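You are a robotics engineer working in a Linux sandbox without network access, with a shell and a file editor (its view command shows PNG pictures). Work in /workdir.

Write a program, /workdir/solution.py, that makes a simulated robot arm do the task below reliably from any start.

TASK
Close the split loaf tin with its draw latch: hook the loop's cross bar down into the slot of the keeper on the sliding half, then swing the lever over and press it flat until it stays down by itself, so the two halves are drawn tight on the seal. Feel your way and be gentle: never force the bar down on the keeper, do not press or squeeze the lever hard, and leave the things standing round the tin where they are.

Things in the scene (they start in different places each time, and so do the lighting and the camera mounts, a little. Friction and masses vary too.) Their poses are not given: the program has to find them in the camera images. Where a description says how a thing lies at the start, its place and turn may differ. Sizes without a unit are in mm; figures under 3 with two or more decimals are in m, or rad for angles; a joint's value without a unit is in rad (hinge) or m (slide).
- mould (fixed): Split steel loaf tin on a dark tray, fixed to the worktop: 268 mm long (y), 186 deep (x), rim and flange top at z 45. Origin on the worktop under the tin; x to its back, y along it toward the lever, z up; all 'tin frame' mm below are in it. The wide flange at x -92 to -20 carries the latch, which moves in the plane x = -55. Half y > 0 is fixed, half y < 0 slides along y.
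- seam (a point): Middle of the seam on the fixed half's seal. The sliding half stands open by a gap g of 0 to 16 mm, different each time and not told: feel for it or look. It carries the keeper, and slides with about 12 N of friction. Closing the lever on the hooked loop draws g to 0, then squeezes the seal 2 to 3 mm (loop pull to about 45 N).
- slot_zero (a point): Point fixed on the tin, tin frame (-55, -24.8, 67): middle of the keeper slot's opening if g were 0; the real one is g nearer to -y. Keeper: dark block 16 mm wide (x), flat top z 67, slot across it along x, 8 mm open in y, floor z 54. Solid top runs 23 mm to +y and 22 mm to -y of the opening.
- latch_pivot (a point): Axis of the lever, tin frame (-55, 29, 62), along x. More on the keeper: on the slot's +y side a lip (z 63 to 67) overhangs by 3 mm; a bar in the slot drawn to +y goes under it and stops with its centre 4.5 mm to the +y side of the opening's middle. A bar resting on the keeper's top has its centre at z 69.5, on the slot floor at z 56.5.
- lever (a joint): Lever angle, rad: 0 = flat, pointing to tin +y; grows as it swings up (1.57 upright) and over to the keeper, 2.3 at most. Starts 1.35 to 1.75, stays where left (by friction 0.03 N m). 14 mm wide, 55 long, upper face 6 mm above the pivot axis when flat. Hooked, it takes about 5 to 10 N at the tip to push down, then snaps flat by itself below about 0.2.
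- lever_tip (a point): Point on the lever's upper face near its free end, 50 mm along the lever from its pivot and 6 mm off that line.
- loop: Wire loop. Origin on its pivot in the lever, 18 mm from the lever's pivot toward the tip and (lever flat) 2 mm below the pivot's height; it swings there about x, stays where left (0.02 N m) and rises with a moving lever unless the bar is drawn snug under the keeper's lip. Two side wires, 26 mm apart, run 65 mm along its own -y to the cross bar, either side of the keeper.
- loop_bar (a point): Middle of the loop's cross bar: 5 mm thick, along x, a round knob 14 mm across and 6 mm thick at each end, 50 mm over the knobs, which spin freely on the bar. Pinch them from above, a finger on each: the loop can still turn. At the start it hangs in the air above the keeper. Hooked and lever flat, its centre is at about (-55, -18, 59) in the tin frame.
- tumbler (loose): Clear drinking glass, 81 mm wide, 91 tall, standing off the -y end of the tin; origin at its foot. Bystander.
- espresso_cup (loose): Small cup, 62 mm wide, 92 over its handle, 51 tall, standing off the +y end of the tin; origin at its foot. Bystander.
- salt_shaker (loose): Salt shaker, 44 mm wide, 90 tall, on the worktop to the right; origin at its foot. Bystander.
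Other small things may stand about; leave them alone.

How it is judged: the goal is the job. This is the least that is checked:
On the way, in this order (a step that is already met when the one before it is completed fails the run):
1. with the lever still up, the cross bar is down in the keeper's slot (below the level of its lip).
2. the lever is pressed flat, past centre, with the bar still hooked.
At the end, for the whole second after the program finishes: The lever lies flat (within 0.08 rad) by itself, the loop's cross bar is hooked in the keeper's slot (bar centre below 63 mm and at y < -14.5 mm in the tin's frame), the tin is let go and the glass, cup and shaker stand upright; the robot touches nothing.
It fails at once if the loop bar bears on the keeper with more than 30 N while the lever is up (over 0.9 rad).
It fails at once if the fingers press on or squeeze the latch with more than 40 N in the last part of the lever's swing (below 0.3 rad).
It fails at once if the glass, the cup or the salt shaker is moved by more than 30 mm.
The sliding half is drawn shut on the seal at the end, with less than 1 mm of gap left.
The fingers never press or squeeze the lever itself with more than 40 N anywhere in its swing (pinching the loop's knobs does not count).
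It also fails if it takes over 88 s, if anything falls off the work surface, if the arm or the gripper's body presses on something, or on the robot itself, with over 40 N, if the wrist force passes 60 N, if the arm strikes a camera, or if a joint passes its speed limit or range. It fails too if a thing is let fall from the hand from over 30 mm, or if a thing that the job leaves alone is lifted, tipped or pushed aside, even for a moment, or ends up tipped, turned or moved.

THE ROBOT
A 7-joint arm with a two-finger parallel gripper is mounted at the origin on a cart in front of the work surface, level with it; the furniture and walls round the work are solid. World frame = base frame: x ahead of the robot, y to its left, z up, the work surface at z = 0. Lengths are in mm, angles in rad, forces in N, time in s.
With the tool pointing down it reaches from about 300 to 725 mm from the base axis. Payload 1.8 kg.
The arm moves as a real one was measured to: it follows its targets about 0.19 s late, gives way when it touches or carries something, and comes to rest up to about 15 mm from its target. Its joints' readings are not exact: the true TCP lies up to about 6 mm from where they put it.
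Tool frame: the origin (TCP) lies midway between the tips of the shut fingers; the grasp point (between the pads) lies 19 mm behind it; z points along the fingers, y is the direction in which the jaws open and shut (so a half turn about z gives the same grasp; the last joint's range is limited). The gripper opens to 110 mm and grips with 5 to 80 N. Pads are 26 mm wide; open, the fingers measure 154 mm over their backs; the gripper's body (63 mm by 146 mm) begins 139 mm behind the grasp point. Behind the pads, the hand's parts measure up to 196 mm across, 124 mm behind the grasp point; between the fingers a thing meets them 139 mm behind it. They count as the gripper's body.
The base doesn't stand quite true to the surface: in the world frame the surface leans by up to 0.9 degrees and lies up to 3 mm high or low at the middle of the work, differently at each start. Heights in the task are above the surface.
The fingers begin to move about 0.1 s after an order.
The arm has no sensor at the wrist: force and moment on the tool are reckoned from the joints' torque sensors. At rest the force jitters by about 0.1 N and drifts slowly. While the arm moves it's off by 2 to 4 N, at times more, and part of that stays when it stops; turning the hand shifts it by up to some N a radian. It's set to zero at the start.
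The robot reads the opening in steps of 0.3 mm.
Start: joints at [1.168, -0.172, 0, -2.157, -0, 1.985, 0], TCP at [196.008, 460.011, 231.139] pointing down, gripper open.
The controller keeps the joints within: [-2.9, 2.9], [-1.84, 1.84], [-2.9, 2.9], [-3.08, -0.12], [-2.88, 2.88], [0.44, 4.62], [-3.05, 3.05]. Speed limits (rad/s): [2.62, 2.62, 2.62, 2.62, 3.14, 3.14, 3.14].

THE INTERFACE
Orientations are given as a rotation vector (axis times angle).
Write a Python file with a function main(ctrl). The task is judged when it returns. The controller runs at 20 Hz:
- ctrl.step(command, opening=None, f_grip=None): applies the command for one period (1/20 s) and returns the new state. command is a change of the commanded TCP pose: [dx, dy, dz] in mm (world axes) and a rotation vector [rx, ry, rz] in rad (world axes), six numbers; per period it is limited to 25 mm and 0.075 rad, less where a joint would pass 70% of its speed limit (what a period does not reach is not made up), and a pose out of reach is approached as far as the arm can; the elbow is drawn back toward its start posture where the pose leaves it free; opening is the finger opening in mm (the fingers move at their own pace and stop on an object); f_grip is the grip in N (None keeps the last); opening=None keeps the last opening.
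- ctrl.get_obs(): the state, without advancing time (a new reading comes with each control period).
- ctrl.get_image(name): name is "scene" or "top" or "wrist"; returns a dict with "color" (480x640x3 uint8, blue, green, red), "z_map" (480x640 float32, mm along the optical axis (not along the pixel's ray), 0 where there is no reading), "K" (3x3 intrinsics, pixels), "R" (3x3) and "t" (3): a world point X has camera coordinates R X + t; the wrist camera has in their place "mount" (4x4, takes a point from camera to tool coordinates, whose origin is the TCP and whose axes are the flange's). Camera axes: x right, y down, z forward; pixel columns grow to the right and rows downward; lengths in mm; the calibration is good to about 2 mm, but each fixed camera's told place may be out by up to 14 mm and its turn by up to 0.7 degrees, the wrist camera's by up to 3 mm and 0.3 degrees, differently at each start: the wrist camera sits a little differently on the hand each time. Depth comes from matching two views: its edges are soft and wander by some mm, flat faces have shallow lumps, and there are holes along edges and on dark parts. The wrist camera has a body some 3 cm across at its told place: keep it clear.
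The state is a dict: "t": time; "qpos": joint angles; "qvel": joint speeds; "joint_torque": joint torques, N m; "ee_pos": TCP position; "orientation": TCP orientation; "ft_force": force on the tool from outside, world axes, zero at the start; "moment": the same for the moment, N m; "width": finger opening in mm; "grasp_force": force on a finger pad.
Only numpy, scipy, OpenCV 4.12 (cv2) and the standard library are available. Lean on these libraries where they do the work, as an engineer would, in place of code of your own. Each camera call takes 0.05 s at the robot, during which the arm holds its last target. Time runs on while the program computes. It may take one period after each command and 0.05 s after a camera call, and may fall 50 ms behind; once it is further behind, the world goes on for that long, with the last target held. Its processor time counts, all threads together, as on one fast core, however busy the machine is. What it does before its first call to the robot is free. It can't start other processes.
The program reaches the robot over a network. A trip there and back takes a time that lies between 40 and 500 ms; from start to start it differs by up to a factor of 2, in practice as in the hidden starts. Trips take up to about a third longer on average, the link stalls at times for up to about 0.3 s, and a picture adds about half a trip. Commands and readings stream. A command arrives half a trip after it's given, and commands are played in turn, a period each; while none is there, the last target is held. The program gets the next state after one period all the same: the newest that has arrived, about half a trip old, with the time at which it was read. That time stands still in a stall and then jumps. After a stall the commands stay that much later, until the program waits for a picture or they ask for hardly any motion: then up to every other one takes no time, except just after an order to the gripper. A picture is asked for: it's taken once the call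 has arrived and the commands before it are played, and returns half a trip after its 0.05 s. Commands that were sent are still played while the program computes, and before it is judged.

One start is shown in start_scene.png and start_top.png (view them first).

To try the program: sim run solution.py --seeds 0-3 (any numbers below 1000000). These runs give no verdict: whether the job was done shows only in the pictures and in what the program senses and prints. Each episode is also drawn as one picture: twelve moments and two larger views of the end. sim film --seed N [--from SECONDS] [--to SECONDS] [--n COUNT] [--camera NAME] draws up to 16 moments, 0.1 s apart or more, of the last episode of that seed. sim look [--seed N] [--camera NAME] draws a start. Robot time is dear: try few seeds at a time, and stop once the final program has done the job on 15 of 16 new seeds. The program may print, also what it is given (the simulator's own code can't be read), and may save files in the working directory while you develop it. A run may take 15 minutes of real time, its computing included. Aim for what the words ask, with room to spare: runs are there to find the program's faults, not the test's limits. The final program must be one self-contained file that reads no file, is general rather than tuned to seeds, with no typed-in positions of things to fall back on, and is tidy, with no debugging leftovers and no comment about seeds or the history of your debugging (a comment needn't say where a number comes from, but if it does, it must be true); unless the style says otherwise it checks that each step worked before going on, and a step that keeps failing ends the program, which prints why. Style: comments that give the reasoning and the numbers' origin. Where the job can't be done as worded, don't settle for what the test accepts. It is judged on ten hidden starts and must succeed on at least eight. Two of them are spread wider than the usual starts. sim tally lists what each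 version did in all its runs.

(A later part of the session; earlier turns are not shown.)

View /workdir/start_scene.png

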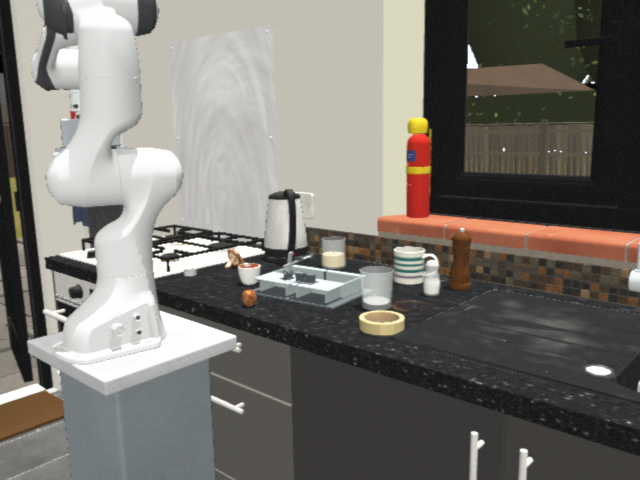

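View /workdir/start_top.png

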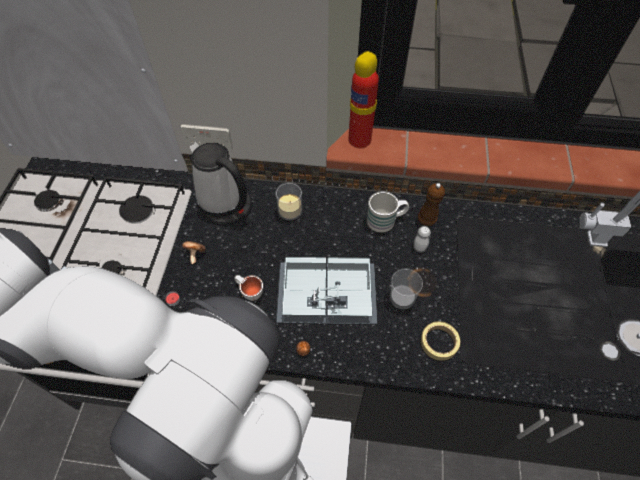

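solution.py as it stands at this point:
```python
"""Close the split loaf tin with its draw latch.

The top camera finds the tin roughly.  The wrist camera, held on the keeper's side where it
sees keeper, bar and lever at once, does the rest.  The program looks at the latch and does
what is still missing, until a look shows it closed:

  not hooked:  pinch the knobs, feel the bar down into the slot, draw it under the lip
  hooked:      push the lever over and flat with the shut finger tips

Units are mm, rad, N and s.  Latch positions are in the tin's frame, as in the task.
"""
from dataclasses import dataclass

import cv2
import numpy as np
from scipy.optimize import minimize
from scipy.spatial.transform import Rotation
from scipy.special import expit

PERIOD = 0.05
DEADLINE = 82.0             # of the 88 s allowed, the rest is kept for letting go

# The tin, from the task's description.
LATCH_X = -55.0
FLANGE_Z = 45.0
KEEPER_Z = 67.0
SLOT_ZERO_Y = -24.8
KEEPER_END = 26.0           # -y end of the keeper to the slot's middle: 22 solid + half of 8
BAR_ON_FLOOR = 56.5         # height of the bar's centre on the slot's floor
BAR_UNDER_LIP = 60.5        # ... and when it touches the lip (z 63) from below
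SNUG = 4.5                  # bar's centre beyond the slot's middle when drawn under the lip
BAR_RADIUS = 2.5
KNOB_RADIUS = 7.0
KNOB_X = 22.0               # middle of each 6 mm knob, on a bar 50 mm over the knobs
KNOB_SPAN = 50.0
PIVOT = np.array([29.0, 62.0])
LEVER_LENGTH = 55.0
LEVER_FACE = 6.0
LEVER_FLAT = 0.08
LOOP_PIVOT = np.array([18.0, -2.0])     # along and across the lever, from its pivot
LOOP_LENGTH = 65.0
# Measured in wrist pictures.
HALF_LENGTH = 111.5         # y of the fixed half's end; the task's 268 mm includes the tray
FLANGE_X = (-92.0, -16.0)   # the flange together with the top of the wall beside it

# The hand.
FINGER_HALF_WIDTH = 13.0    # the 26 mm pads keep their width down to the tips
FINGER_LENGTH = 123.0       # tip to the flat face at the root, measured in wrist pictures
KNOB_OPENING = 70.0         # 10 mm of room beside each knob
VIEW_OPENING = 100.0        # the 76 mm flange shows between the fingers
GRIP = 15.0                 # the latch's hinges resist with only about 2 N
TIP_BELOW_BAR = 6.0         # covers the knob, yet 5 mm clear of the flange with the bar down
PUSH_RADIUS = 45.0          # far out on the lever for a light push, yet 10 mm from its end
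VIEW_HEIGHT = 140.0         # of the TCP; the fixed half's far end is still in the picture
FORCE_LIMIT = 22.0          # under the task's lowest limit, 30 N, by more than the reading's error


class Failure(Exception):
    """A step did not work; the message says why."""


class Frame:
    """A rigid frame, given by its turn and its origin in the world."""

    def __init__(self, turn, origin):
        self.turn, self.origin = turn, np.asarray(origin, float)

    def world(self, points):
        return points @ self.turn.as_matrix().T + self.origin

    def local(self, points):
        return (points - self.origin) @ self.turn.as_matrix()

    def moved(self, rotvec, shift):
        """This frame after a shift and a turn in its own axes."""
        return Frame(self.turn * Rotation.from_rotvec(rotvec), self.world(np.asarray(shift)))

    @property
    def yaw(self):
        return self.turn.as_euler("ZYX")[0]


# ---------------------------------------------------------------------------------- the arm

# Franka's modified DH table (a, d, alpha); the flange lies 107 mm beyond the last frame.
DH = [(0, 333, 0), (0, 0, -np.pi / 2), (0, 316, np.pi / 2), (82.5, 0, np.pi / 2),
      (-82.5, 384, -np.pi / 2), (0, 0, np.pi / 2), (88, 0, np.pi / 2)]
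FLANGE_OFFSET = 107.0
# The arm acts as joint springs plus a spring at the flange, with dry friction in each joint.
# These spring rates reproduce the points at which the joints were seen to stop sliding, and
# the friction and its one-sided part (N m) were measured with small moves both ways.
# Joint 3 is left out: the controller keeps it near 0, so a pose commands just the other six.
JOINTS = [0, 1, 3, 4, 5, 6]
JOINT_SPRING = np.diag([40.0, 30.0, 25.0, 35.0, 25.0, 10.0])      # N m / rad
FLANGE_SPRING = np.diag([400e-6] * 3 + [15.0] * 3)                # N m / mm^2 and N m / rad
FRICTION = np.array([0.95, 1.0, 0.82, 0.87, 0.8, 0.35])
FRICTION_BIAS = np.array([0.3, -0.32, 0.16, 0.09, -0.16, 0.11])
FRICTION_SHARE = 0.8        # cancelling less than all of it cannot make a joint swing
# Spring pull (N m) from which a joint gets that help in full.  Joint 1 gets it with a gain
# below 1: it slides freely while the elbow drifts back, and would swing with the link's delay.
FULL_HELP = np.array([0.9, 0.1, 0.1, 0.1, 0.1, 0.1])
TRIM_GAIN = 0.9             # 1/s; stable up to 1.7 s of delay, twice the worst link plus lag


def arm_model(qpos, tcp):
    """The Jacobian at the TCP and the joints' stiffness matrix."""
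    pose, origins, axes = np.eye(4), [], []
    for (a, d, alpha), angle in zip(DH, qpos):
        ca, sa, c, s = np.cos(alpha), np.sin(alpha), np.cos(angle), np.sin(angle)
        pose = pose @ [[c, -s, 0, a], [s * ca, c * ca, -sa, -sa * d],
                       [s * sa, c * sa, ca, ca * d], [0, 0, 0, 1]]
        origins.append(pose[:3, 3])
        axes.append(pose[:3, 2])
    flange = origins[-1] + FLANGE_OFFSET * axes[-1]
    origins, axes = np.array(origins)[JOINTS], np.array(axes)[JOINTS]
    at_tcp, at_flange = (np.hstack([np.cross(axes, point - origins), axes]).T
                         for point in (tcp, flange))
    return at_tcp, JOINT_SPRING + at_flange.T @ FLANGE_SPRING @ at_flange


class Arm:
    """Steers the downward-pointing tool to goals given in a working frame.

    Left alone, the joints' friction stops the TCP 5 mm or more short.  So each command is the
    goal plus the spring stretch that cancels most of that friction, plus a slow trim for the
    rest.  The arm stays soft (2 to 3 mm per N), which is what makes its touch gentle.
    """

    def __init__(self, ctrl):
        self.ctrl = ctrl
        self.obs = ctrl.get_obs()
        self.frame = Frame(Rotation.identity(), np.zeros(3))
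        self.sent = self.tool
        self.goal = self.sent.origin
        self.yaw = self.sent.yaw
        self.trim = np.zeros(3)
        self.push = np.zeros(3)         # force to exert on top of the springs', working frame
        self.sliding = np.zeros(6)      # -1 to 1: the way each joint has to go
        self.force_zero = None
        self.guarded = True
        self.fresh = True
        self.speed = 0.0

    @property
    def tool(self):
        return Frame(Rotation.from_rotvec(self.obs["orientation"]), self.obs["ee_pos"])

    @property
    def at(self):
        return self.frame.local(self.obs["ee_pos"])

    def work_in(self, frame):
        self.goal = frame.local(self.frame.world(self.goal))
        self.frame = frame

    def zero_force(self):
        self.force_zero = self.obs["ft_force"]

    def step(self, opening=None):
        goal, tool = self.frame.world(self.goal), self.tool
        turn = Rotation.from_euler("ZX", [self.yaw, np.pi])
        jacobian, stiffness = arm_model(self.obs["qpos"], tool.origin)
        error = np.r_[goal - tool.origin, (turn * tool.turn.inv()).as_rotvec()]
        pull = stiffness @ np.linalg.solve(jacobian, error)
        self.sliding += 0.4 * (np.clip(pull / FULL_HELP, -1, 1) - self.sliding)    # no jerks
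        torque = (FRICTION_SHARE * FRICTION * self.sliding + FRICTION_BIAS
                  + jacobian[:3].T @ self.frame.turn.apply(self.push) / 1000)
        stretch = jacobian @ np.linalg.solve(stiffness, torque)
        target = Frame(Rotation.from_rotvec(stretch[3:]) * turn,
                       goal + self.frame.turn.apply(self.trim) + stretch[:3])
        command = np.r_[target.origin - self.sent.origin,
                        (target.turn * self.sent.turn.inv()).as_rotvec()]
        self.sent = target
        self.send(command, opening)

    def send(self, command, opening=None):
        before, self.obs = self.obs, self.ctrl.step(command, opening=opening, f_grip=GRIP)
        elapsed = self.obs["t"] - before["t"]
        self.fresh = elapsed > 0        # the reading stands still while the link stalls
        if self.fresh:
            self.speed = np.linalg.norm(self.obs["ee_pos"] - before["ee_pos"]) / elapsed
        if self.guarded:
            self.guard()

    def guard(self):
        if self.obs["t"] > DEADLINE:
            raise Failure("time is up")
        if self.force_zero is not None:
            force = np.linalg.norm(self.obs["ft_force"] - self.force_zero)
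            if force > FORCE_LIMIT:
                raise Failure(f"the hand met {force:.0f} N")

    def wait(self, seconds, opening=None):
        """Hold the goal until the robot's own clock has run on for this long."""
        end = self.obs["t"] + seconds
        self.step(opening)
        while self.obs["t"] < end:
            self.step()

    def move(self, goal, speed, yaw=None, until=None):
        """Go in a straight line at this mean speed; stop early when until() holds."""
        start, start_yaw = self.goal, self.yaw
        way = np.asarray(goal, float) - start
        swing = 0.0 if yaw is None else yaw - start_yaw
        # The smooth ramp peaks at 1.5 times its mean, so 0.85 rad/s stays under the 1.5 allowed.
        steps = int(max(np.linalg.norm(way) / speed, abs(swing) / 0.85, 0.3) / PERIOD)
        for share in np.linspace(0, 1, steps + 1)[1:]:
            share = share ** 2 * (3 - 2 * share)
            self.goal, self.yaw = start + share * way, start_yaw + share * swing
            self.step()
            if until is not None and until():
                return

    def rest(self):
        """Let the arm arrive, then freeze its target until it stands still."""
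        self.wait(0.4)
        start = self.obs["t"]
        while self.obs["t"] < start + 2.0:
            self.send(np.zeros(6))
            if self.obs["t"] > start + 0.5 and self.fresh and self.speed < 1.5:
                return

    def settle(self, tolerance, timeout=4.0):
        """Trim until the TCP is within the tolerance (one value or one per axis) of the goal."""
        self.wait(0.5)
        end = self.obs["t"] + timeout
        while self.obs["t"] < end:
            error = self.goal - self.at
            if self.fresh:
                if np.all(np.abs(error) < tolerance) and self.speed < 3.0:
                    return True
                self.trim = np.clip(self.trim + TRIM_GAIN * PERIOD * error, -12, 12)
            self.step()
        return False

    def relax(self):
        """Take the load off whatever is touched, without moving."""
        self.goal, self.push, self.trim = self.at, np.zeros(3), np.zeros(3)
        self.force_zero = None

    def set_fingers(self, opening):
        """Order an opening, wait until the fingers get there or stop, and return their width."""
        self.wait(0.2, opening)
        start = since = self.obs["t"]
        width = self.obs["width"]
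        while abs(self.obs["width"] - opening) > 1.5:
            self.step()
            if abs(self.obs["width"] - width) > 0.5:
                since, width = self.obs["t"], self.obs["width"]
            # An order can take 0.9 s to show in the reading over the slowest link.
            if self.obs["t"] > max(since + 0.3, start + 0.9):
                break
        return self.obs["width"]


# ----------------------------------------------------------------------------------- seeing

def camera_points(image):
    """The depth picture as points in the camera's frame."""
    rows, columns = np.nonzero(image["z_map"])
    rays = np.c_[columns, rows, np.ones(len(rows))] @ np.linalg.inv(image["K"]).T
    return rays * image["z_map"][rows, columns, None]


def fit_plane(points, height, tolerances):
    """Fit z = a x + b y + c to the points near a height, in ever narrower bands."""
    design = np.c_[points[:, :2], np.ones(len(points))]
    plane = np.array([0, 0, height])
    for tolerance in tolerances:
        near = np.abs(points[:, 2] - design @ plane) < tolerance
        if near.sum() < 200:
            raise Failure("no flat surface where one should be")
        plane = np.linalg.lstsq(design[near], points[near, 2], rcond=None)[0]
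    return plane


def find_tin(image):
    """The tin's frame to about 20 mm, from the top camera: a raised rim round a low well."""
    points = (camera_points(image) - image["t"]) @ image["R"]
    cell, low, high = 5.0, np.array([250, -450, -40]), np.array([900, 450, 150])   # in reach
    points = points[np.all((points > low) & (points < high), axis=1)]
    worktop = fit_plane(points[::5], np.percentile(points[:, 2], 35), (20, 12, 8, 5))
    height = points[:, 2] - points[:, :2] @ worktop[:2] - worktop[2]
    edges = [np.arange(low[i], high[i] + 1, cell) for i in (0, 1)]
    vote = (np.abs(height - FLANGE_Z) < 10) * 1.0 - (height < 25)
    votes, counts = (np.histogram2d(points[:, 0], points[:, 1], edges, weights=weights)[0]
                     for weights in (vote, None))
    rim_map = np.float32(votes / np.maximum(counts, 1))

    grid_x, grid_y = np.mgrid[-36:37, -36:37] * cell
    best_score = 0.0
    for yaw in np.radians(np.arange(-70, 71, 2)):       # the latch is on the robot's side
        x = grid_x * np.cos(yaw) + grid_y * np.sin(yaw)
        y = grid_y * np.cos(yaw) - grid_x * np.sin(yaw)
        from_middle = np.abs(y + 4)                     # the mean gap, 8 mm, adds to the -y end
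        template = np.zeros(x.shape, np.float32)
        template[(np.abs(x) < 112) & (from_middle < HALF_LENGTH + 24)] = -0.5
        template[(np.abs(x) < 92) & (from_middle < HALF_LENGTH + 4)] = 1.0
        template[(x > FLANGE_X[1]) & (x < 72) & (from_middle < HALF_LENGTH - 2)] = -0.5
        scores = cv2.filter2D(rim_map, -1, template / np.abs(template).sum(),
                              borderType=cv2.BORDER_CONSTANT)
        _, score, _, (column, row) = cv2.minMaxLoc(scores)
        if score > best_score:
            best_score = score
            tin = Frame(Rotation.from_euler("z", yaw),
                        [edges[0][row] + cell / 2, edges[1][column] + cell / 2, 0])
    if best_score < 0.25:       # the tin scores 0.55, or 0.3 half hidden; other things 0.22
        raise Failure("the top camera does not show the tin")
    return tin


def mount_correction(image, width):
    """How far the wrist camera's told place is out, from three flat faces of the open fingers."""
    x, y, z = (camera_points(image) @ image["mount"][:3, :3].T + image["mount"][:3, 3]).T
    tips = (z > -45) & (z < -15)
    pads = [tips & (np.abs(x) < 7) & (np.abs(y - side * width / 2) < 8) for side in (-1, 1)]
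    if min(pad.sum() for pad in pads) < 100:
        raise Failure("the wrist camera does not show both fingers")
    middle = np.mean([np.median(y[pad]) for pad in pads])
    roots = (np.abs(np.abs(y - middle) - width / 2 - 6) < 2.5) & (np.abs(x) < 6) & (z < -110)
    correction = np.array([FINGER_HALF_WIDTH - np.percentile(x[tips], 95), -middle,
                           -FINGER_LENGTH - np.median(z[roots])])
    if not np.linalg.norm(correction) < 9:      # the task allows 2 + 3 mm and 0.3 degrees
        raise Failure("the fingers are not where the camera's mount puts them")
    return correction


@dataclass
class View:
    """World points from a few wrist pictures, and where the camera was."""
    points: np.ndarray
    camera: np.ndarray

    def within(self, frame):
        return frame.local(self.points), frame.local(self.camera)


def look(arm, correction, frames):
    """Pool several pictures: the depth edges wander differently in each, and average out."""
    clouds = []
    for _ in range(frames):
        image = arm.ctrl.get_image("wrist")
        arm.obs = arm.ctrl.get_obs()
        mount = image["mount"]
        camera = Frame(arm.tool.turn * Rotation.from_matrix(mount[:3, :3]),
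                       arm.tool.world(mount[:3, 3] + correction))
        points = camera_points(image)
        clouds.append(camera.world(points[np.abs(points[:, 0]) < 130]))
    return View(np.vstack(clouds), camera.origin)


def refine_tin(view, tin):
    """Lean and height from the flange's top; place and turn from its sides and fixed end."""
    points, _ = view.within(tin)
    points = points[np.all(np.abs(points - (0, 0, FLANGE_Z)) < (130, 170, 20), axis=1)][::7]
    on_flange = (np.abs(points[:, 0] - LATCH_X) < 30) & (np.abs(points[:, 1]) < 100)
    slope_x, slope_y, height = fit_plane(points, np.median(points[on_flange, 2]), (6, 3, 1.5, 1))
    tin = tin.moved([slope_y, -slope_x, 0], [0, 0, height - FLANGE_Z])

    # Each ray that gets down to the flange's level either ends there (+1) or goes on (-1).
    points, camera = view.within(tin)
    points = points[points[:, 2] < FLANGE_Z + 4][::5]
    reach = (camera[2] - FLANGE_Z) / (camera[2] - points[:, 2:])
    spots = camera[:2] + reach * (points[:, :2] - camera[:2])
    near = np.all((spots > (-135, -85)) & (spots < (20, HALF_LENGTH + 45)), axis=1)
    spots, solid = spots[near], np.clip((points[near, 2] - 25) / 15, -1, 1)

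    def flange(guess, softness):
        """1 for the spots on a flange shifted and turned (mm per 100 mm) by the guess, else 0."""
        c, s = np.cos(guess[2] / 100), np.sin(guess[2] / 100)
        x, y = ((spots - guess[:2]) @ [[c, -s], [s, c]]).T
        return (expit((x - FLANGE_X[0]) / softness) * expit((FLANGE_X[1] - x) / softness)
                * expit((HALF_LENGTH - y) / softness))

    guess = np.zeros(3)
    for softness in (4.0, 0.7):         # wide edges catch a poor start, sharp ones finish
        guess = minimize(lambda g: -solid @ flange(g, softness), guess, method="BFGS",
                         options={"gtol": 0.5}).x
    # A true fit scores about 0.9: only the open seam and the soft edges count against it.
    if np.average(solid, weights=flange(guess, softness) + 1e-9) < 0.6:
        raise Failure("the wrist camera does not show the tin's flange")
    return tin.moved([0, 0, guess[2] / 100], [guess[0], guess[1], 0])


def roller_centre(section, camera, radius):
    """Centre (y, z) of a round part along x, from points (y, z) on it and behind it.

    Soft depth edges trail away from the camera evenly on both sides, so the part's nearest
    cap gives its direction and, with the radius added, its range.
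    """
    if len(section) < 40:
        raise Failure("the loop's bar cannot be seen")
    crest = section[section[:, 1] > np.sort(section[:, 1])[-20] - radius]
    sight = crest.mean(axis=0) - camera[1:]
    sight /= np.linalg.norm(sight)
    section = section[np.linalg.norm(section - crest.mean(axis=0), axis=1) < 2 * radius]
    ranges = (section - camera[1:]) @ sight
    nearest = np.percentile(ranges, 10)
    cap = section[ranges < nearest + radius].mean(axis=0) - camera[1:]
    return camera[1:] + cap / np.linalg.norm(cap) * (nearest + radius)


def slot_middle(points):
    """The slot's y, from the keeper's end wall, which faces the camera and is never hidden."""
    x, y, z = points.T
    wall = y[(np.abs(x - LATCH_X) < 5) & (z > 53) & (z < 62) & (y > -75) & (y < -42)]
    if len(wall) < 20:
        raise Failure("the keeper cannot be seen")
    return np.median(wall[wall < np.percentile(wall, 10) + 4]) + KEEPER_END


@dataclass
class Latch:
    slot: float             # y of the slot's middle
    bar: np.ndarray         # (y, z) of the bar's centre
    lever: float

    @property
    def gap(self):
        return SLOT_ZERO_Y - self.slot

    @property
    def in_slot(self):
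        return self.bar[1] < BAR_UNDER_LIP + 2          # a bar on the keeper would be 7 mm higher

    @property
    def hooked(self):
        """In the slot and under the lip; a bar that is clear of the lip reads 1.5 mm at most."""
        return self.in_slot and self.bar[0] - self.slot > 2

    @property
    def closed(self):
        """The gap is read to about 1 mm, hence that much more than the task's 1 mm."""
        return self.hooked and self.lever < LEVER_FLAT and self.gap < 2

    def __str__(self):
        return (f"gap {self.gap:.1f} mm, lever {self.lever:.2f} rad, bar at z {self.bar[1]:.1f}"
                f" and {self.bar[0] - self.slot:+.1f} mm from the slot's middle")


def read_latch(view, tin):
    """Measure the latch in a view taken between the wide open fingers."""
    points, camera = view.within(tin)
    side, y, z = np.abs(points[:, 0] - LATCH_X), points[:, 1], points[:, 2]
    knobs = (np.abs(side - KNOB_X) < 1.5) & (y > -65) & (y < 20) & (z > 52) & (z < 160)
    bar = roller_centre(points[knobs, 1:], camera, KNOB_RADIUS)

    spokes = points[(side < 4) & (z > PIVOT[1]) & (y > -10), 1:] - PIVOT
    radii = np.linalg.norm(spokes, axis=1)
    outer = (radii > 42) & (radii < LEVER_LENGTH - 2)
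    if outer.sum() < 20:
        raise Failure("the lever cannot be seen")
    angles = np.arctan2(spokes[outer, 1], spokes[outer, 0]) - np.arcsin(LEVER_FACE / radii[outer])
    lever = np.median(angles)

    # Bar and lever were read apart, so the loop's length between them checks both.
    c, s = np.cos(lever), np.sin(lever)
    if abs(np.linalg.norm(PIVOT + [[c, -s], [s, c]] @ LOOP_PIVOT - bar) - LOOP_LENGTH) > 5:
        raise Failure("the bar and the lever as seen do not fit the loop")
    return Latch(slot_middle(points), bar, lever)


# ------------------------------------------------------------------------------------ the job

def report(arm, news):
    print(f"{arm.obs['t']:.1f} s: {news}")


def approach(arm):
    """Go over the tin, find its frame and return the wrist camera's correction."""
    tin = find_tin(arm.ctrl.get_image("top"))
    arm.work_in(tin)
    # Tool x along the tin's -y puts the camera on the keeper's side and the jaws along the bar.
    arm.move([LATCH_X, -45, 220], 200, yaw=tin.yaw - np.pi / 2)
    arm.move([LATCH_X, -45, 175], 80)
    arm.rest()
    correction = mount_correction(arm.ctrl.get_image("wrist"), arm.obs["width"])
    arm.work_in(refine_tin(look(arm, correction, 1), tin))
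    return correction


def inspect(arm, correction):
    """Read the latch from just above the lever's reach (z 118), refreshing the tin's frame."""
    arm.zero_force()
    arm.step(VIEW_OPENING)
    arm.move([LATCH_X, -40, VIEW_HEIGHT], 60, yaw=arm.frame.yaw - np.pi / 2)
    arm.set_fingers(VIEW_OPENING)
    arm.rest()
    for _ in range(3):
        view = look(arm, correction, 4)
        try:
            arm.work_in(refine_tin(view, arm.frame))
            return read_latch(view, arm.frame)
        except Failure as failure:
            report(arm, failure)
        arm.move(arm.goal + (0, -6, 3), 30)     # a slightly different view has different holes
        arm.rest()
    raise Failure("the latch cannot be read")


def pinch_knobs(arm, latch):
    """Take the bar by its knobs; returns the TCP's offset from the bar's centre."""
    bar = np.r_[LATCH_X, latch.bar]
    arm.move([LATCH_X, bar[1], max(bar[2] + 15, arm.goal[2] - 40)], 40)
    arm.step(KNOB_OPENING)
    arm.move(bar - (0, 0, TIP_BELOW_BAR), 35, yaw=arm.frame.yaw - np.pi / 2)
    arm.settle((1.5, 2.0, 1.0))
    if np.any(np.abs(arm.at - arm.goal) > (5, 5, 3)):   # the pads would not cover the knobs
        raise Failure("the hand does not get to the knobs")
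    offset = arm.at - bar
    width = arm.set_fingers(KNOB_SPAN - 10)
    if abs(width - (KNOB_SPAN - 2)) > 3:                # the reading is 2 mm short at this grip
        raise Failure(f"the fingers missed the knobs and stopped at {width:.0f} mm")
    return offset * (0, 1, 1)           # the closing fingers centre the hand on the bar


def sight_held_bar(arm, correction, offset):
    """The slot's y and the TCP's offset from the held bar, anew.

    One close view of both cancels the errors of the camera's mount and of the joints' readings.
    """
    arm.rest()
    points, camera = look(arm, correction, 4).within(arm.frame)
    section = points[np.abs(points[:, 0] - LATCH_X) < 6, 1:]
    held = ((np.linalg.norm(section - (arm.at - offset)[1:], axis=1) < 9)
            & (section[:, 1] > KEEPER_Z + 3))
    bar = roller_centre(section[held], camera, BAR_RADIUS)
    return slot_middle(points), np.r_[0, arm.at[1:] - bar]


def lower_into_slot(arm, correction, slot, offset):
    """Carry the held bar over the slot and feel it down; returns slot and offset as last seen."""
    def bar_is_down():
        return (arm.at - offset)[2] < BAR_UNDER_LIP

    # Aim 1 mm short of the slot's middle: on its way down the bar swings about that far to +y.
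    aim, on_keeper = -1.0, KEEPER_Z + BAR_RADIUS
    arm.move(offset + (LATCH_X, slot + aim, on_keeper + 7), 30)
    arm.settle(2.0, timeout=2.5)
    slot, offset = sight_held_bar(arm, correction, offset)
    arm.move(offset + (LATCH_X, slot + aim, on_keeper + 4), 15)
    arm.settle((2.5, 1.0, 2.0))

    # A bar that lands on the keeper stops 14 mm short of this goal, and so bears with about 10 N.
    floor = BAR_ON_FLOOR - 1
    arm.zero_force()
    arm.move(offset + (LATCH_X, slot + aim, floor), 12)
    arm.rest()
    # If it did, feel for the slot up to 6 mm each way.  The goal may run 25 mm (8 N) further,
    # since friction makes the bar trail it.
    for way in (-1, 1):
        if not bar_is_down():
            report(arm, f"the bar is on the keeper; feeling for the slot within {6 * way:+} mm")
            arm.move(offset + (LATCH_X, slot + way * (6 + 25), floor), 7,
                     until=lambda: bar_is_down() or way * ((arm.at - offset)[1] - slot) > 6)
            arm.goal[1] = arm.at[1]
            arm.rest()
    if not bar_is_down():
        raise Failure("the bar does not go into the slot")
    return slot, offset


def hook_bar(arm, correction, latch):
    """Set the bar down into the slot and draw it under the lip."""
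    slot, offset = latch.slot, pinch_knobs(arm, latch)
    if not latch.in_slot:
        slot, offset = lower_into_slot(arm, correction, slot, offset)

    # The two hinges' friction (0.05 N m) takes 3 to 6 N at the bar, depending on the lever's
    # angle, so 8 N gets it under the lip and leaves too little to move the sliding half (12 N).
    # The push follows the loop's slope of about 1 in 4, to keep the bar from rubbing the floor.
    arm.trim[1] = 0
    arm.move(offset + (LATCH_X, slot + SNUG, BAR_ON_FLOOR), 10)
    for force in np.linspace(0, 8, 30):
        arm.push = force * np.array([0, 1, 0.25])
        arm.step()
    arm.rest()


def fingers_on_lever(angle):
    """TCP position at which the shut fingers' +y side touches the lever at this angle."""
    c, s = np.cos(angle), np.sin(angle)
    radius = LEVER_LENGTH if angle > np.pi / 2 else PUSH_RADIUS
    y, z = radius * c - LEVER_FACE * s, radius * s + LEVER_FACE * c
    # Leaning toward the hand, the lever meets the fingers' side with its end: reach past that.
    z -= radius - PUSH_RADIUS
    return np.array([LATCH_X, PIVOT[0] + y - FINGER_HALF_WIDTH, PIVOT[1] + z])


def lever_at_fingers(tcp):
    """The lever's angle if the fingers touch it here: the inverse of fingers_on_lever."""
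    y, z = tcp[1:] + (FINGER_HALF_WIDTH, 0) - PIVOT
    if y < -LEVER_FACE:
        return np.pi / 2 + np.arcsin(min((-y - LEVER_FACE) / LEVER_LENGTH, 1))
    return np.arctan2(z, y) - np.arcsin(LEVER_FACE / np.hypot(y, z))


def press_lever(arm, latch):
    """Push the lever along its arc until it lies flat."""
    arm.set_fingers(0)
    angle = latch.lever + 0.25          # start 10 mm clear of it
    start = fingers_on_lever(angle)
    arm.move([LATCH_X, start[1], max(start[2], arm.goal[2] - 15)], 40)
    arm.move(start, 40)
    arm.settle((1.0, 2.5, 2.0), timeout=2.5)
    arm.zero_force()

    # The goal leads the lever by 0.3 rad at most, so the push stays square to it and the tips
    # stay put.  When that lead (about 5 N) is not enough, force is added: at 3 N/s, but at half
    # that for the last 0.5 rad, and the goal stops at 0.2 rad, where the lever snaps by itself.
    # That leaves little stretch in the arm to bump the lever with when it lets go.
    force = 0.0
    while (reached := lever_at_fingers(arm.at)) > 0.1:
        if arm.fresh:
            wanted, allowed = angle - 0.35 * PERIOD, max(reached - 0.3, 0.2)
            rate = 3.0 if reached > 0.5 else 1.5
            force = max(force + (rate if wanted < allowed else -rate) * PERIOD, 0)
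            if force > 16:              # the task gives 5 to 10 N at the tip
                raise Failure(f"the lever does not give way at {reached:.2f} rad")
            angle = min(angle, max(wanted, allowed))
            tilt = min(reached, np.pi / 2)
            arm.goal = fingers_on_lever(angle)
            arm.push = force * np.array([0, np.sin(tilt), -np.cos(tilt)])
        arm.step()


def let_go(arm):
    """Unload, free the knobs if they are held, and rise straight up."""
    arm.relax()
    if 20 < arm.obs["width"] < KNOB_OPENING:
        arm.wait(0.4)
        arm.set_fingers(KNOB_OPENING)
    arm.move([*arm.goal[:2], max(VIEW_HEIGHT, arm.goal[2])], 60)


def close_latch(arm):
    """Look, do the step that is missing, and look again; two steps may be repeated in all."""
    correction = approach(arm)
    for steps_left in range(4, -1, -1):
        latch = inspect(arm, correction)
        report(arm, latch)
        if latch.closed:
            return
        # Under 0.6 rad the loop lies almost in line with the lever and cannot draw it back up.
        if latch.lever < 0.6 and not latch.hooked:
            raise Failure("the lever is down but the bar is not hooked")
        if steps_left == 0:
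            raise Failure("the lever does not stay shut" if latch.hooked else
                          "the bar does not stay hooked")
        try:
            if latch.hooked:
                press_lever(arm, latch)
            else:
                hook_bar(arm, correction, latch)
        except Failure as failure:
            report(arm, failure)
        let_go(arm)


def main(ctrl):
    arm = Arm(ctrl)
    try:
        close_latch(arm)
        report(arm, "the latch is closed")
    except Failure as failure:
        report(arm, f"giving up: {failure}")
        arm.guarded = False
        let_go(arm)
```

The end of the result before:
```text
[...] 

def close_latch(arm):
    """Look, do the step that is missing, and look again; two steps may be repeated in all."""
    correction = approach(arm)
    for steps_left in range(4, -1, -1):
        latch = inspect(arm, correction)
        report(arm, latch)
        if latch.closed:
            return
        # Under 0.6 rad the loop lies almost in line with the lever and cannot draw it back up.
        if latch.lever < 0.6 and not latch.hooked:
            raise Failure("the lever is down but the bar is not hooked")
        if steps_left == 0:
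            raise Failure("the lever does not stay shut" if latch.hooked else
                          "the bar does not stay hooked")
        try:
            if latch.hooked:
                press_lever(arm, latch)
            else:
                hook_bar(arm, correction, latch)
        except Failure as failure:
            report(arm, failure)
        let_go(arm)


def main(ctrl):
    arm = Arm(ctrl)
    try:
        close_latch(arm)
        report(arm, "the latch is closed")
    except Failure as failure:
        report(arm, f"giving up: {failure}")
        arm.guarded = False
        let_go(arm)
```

```bash
cd /workdir; python3 - <<'E'
s=open('solution.py').read()
def rep(a,b):
    global s
    assert s.count(a)==1,(s.count(a),a)
    s=s.replace(a,b)
rep('''        self.sent = target
''','''        # The controller drops what exceeds 25 mm or 0.075 rad a period, so stay under that.
        command /= max(1, np.linalg.norm(command[:3]) / 20, np.linalg.norm(command[3:]) / 0.07)
        self.sent = Frame(Rotation.from_rotvec(command[3:]) * self.sent.turn,
                          self.sent.origin + command[:3])
''')
rep("# the latch's hinges resist with only about 2 N","# holds the knobs against the 10 N or so that is put on the bar")
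rep("# Under 0.6 rad the loop lies almost in line with the lever and cannot draw it back up.","# Under 0.6 rad the loop has too little leverage to draw the lever gently back up.")
rep("FLANGE_OFFSET = 107.0","ARM_FLANGE = 107.0");rep("+ FLANGE_OFFSET *","+ ARM_FLANGE *")
rep('''    def step(self, opening=None):
''','''    def step(self, opening=None):
        """Steer toward the goal for one period."""
''')
rep('''    def send(self, command, opening=None):
''','''    def send(self, command, opening=None):
        """Play one command and take in the newest reading."""
''')
rep('''        """Trim until the TCP is within the tolerance (one value or one per axis) of the goal."""
''','''        """Trim until the TCP is within the tolerance (one value or one per axis) of the goal.

        Running out of time is no failure: the step that follows checks its own result.
        """
''')
rep('''                    return True
''','''                    return
''')
rep('''            self.step()
        return False
''','''            self.step()
''')
open('solution.py','w').write(s)
E
sim run solution.py --seeds 100-103
```

```text
seed 100: ran (47.59 s, 0.93 s of it while the program computed)
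  peaks (forces smoothed over 0.04 s; joint_speed as a share of its limit): {'wrist_N': 11.6, 'joint_speed': 0.22}
  printed:
    8.9 s: gap 16.2 mm, lever 1.74 rad, bar at z 102.2 and +7.8 mm from the slot's middle
    26.9 s: gap 15.3 mm, lever 1.90 rad, bar at z 56.8 and +5.1 mm from the slot's middle
    46.0 s: gap -0.4 mm, lever -0.00 rad, bar at z 60.1 and +6.7 mm from the slot's middle
    46.0 s: the latch is closed
seed 101: ran (49.38 s, 0.92 s of it while the program computed)
  peaks (forces smoothed over 0.04 s; joint_speed as a share of its limit): {'wrist_N': 11.48, 'joint_speed': 0.24}
  printed:
    8.4 s: gap 8.8 mm, lever 1.51 rad, bar at z 119.0 and +13.5 mm from the slot's middle
    30.0 s: gap 8.4 mm, lever 1.51 rad, bar at z 56.5 and +4.7 mm from the slot's middle
    47.8 s: gap -0.0 mm, lever -0.00 rad, bar at z 59.8 and +6.6 mm from the slot's middle
    47.8 s: the latch is closed
seed 102: ran (49.83 s, 1.01 s of it while the program computed)
  peaks (forces smoothed over 0.04 s; joint_speed as a share of its limit): {'wrist_N': 11.62, 'joint_speed': 0.24}
  printed:
    9.0 s: gap 15.0 mm, lever 1.42 rad, bar at z 118.8 and +21.3 mm from the slot's middle
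    29.6 s: gap 14.6 mm, lever 1.85 rad, bar at z 56.1 and +4.5 mm from the slot's middle
    48.2 s: gap -0.3 mm, lever -0.00 rad, bar at z 60.1 and +6.5 mm from the slot's middle
    48.2 s: the latch is closed
seed 103: ran (50.61 s, 1.18 s of it while the program computed)
  peaks (forces smoothed over 0.04 s; joint_speed as a share of its limit): {'wrist_N': 11.34, 'joint_speed': 0.21}
  printed:
    9.6 s: gap 3.7 mm, lever 1.37 rad, bar at z 119.2 and +11.7 mm from the slot's middle
    31.9 s: gap 3.4 mm, lever 1.19 rad, bar at z 56.1 and +4.2 mm from the slot's middle
    48.8 s: gap 0.7 mm, lever -0.00 rad, bar at z 60.1 and +6.5 mm from the slot's middle
    48.8 s: the latch is closed
seed 100 drawn, picture: /workdir/pics/film_20_100.png
seed 101 drawn, picture: /workdir/pics/film_20_101.png
seed 102 drawn, picture: /workdir/pics/film_20_102.png
seed 103 drawn, picture: /workdir/pics/film_20_103.png
4 run
```

```bash
cd /workdir; sim run solution.py --seeds 104-109
```

View /workdir/pics/film_20_100.png

```text
seed 104: ran (45.79 s, 0.92 s of it while the program computed)
  peaks (forces smoothed over 0.04 s; joint_speed as a share of its limit): {'wrist_N': 11.47, 'joint_speed': 0.26}
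  printed:
    9.0 s: gap 8.8 mm, lever 1.46 rad, bar at z 116.0 and +12.4 mm from the slot's middle
    27.2 s: gap 8.9 mm, lever 1.55 rad, bar at z 56.5 and +3.8 mm from the slot's middle
    44.2 s: gap -1.2 mm, lever 0.00 rad, bar at z 60.2 and +5.8 mm from the slot's middle
    44.2 s: the latch is closed
seed 105: ran (50.19 s, 0.84 s of it while the program computed)
  peaks (forces smoothed over 0.04 s; joint_speed as a share of its limit): {'wrist_N': 11.31, 'joint_speed': 0.26}
  printed:
    9.8 s: gap 12.0 mm, lever 1.61 rad, bar at z 107.7 and +8.4 mm from the slot's middle
    30.0 s: gap 11.9 mm, lever 1.71 rad, bar at z 56.9 and +4.4 mm from the slot's middle
    48.5 s: gap 0.1 mm, lever -0.00 rad, bar at z 60.2 and +6.5 mm from the slot's middle
    48.5 s: the latch is closed
seed 106: ran (49.94 s, 0.94 s of it while the program computed)
  peaks (forces smoothed over 0.04 s; joint_speed as a share of its limit): {'wrist_N': 11.46, 'joint_speed': 0.22}
  printed:
    9.1 s: gap 0.7 mm, lever 1.45 rad, bar at z 118.2 and +7.0 mm from the slot's middle
    31.4 s: gap 0.6 mm, lever 0.98 rad, bar at z 56.4 and +4.7 mm from the slot's middle
    48.3 s: gap -1.0 mm, lever -0.01 rad, bar at z 60.1 and +6.2 mm from the slot's middle
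    48.3 s: the latch is closed
seed 107: ran (48.73 s, 1.02 s of it while the program computed)
  peaks (forces smoothed over 0.04 s; joint_speed as a share of its limit): {'wrist_N': 11.42, 'joint_speed': 0.23}
  printed:
    9.2 s: gap 5.2 mm, lever 1.72 rad, bar at z 102.3 and -3.3 mm from the slot's middle
    29.0 s: gap 4.1 mm, lever 1.28 rad, bar at z 56.2 and +3.6 mm from the slot's middle
    47.1 s: gap -0.2 mm, lever -0.00 rad, bar at z 60.2 and +6.4 mm from the slot's middle
    47.1 s: the latch is closed
seed 108: ran (48.58 s, 0.88 s of it while the program computed)
  peaks (forces smoothed over 0.04 s; joint_speed as a share of its limit): {'wrist_N': 11.45, 'joint_speed': 0.23}
  printed:
    9.1 s: gap 1.9 mm, lever 1.59 rad, bar at z 113.4 and +1.8 mm from the slot's middle
    30.7 s: gap 1.4 mm, lever 1.02 rad, bar at z 56.3 and +4.6 mm from the slot's middle
    47.0 s: gap -0.5 mm, lever -0.00 rad, bar at z 59.7 and +6.6 mm from the slot's middle
    47.0 s: the latch is closed
seed 109: ran (49.34 s, 0.93 s of it while the program computed)
  peaks (forces smoothed over 0.04 s; joint_speed as a share of its limit): {'wrist_N': 11.84, 'joint_speed': 0.24}
  printed:
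    8.9 s: gap 9.1 mm, lever 1.40 rad, bar at z 119.1 and +16.1 mm from the slot's middle
    29.1 s: gap 8.9 mm, lever 1.52 rad, bar at z 56.7 and +4.8 mm from the slot's middle
    47.7 s: gap -0.8 mm, lever -0.00 rad, bar at z 60.4 and +5.6 mm from the slot's middle
    47.7 s: the latch is closed
seed 104 drawn, picture: /workdir/pics/film_26_104.png
seed 105 drawn, picture: /workdir/pics/film_26_105.png
seed 106 drawn, picture: /workdir/pics/film_26_106.png
seed 107 drawn, picture: /workdir/pics/film_26_107.png
seed 108 drawn, picture: /workdir/pics/film_26_108.png
seed 109 drawn, picture: /workdir/pics/film_26_109.png
6 run
```

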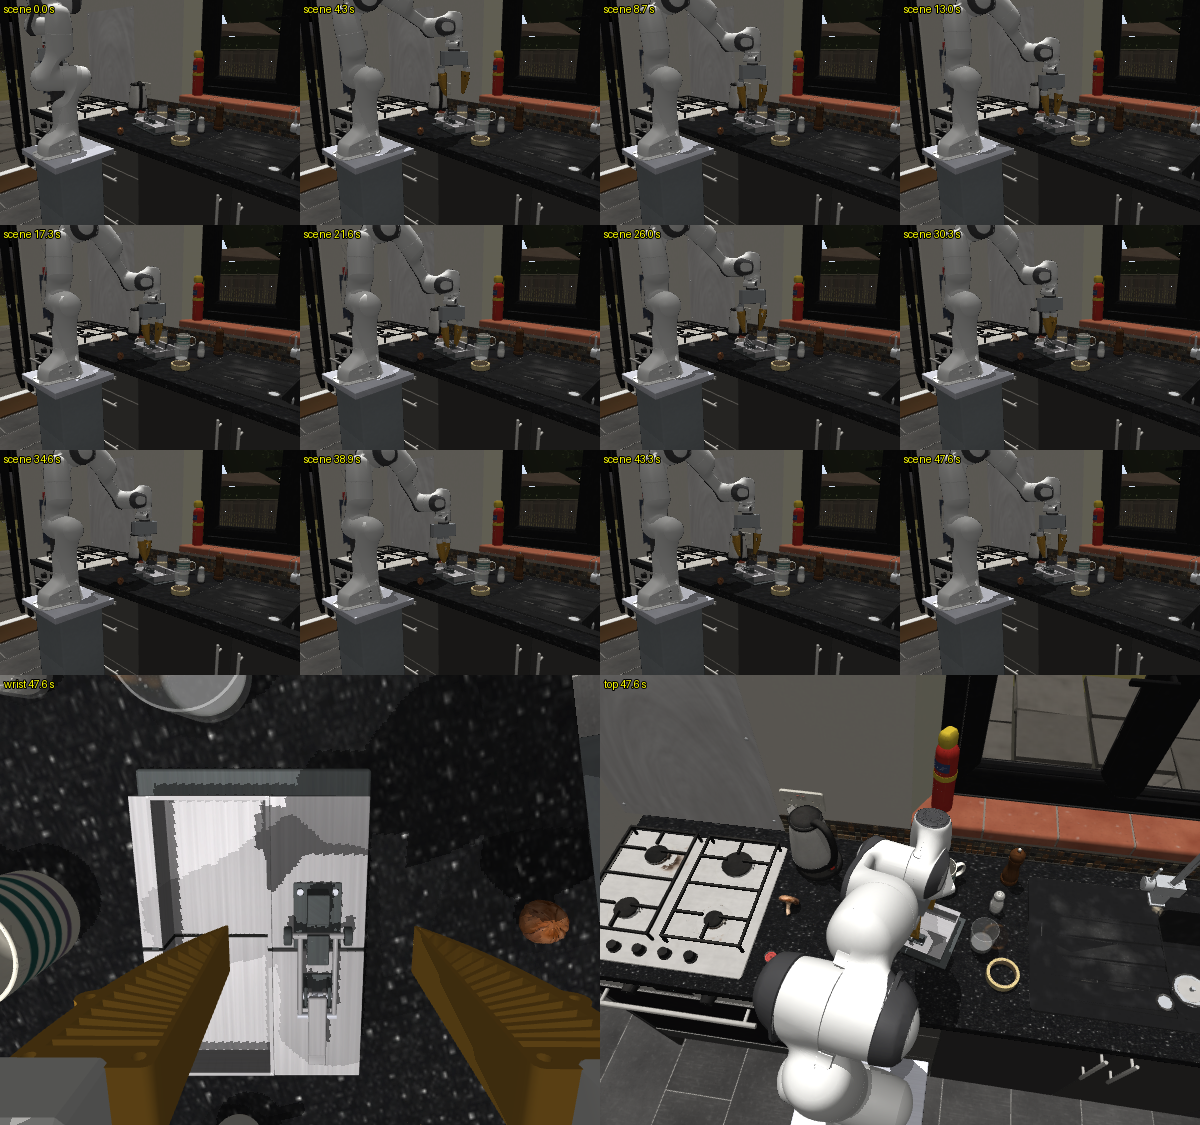

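```bash
cd /workdir; sim run solution.py --seeds 110-115; python3 - <<'E'
import cv2,numpy as np,glob
fs=[glob.glob(f'pics/film_*_{s}.png')[0] for s in range(100,116)]
I=[cv2.imread(f) for f in fs]
w=[cv2.resize(i[675+185:675+415,215:415],None,fx=1.2,fy=1.2,interpolation=cv2.INTER_CUBIC) for i in I]
cv2.imwrite('dev/a.png',np.vstack([np.hstack(w[:8]),np.hstack(w[8:])]))
p=[cv2.resize(np.hstack([i[75:160,100:240],i[525:610,1000:1140]]),None,fx=1.7,fy=1.7,interpolation=cv2.INTER_CUBIC) for i in I]
cv2.imwrite('dev/b.png',np.vstack([np.hstack(p[k:k+4]) for k in range(0,16,4)]))
E
sim tally
```

View /workdir/dev/a.png

View /workdir/dev/b.png

```text
seed 110: ran (52.88 s, 0.88 s of it while the program computed)
  peaks (forces smoothed over 0.04 s; joint_speed as a share of its limit): {'wrist_N': 11.6, 'joint_speed': 0.25}
  printed:
    10.3 s: gap 13.5 mm, lever 1.68 rad, bar at z 104.5 and +7.1 mm from the slot's middle
    32.5 s: gap 12.7 mm, lever 1.78 rad, bar at z 56.2 and +4.6 mm from the slot's middle
    51.2 s: gap -0.4 mm, lever -0.00 rad, bar at z 59.7 and +6.3 mm from the slot's middle
    51.2 s: the latch is closed
seed 111: ran (53.89 s, 1.02 s of it while the program computed)
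  peaks (forces smoothed over 0.04 s; joint_speed as a share of its limit): {'wrist_N': 11.48, 'joint_speed': 0.24}
  printed:
    10.1 s: gap 12.4 mm, lever 1.54 rad, bar at z 108.3 and +11.3 mm from the slot's middle
    32.5 s: gap 12.2 mm, lever 1.78 rad, bar at z 56.2 and +4.2 mm from the slot's middle
    52.3 s: gap -2.0 mm, lever -0.00 rad, bar at z 59.9 and +5.9 mm from the slot's middle
    52.3 s: the latch is closed
seed 112: ran (53.21 s, 0.88 s of it while the program computed)
  peaks (forces smoothed over 0.04 s; joint_speed as a share of its limit): {'wrist_N': 11.52, 'joint_speed': 0.26}
  printed:
    10.2 s: gap 2.7 mm, lever 1.49 rad, bar at z 118.6 and +7.3 mm from the slot's middle
    33.8 s: gap 3.0 mm, lever 1.09 rad, bar at z 56.2 and +4.8 mm from the slot's middle
    51.5 s: gap 0.2 mm, lever -0.00 rad, bar at z 60.1 and +6.3 mm from the slot's middle
    51.5 s: the latch is closed
seed 113: ran (53.68 s, 0.89 s of it while the program computed)
  peaks (forces smoothed over 0.04 s; joint_speed as a share of its limit): {'wrist_N': 11.91, 'joint_speed': 0.25}
  printed:
    8.8 s: gap 13.3 mm, lever 1.42 rad, bar at z 115.1 and +17.2 mm from the slot's middle
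    34.0 s: gap 12.7 mm, lever 1.81 rad, bar at z 56.2 and +3.7 mm from the slot's middle
    52.1 s: gap -0.4 mm, lever 0.00 rad, bar at z 59.6 and +5.8 mm from the slot's middle
    52.1 s: the latch is closed
seed 114: ran (48.62 s, 0.96 s of it while the program computed)
  peaks (forces smoothed over 0.04 s; joint_speed as a share of its limit): {'wrist_N': 11.33, 'joint_speed': 0.23}
  printed:
    9.1 s: gap 8.7 mm, lever 1.71 rad, bar at z 105.2 and +1.4 mm from the slot's middle
    29.6 s: gap 8.6 mm, lever 1.52 rad, bar at z 56.1 and +3.8 mm from the slot's middle
    47.0 s: gap 0.3 mm, lever -0.00 rad, bar at z 60.0 and +6.4 mm from the slot's middle
    47.0 s: the latch is closed
seed 115: ran (49.41 s, 1.23 s of it while the program computed)
  peaks (forces smoothed over 0.04 s; joint_speed as a share of its limit): {'wrist_N': 11.25, 'joint_speed': 0.2}
  printed:
    9.1 s: gap 3.8 mm, lever 1.51 rad, bar at z 111.2 and +3.4 mm from the slot's middle
    31.3 s: gap 3.8 mm, lever 1.22 rad, bar at z 56.3 and +4.2 mm from the slot's middle
    47.7 s: gap -0.6 mm, lever -0.00 rad, bar at z 60.2 and +6.5 mm from the slot's middle
    47.7 s: the latch is closed
seed 110 drawn, picture: /workdir/pics/film_32_110.png
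seed 111 drawn, picture: /workdir/pics/film_32_111.png
seed 112 drawn, picture: /workdir/pics/film_32_112.png
seed 113 drawn, picture: /workdir/pics/film_32_113.png
seed 114 drawn, picture: /workdir/pics/film_32_114.png
seed 115 drawn, picture: /workdir/pics/film_32_115.png
6 run
version 1, dev/grab.py: 4 runs, on seeds 0-3; peak wrist force 0 N, highest fall 0 mm, largest shift of a thing to be left alone 0 mm
version 2, dev/ex1.py: 2 runs, on seeds 0-1; peak wrist force 1 N, highest fall 0 mm, largest shift of a thing to be left alone 0 mm
version 3, dev/ex2.py: 3 runs, on seeds 2-4; peak wrist force 2 N, highest fall 0 mm, largest shift of a thing to be left alone 0 mm
version 4, dev/run.py: 2 runs, on seeds 0-1; peak wrist force 20 N, highest fall 0 mm, largest shift of a thing to be left alone 0 mm
version 5, dev/run.py: 3 runs, on seeds 0,2,4; peak wrist force 12 N, highest fall 0 mm, largest shift of a thing to be left alone 0 mm
version 6, dev/runp.py: 1 runs, on seeds 1; peak wrist force 12 N, highest fall 0 mm, largest shift of a thing to be left alone 0 mm
version 7, dev/runm.py: 1 runs, on seeds 3; peak wrist force 13 N, highest fall 0 mm, largest shift of a thing to be left alone 0 mm
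version 8, solution.py as it stands: 16 runs, on seeds 100-115; peak wrist force 12 N, highest fall 0 mm, largest shift of a thing to be left alone 0 mm
```

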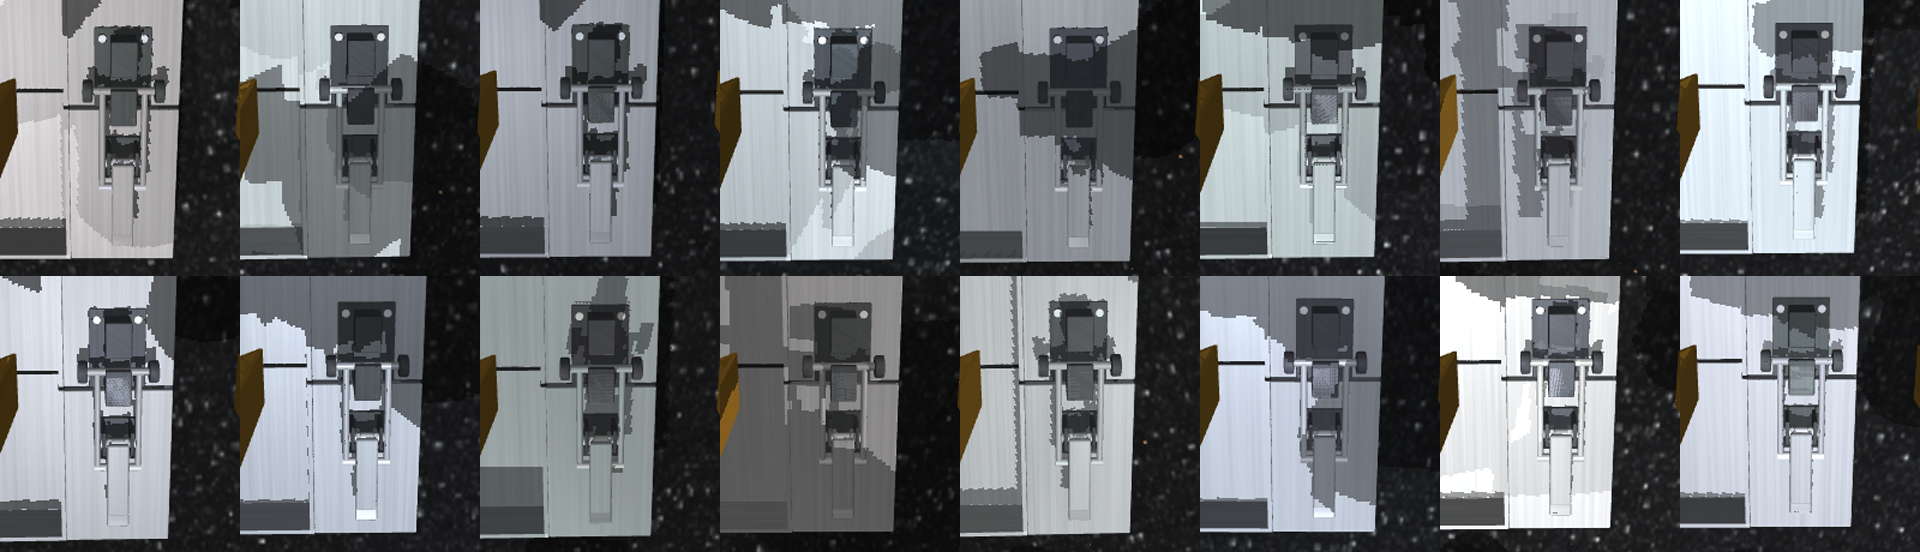

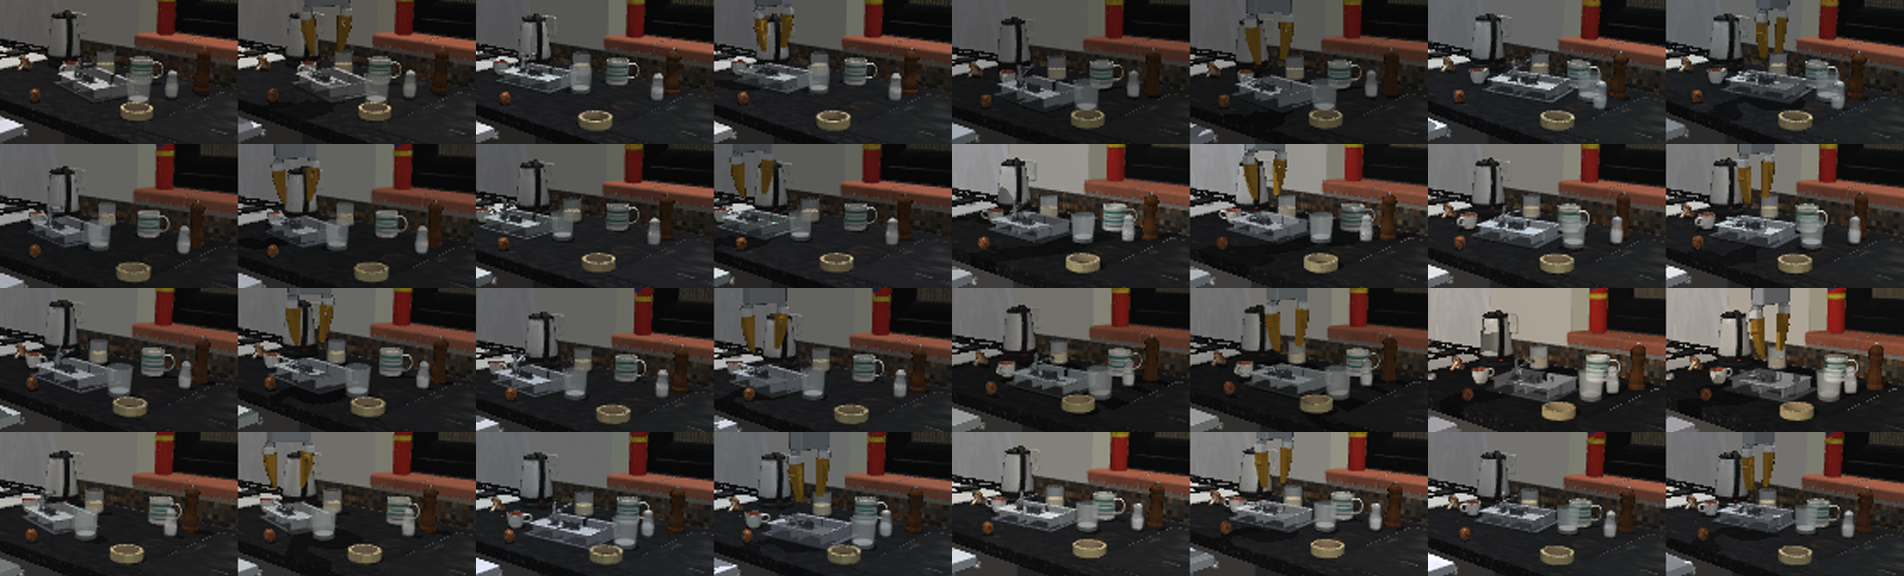

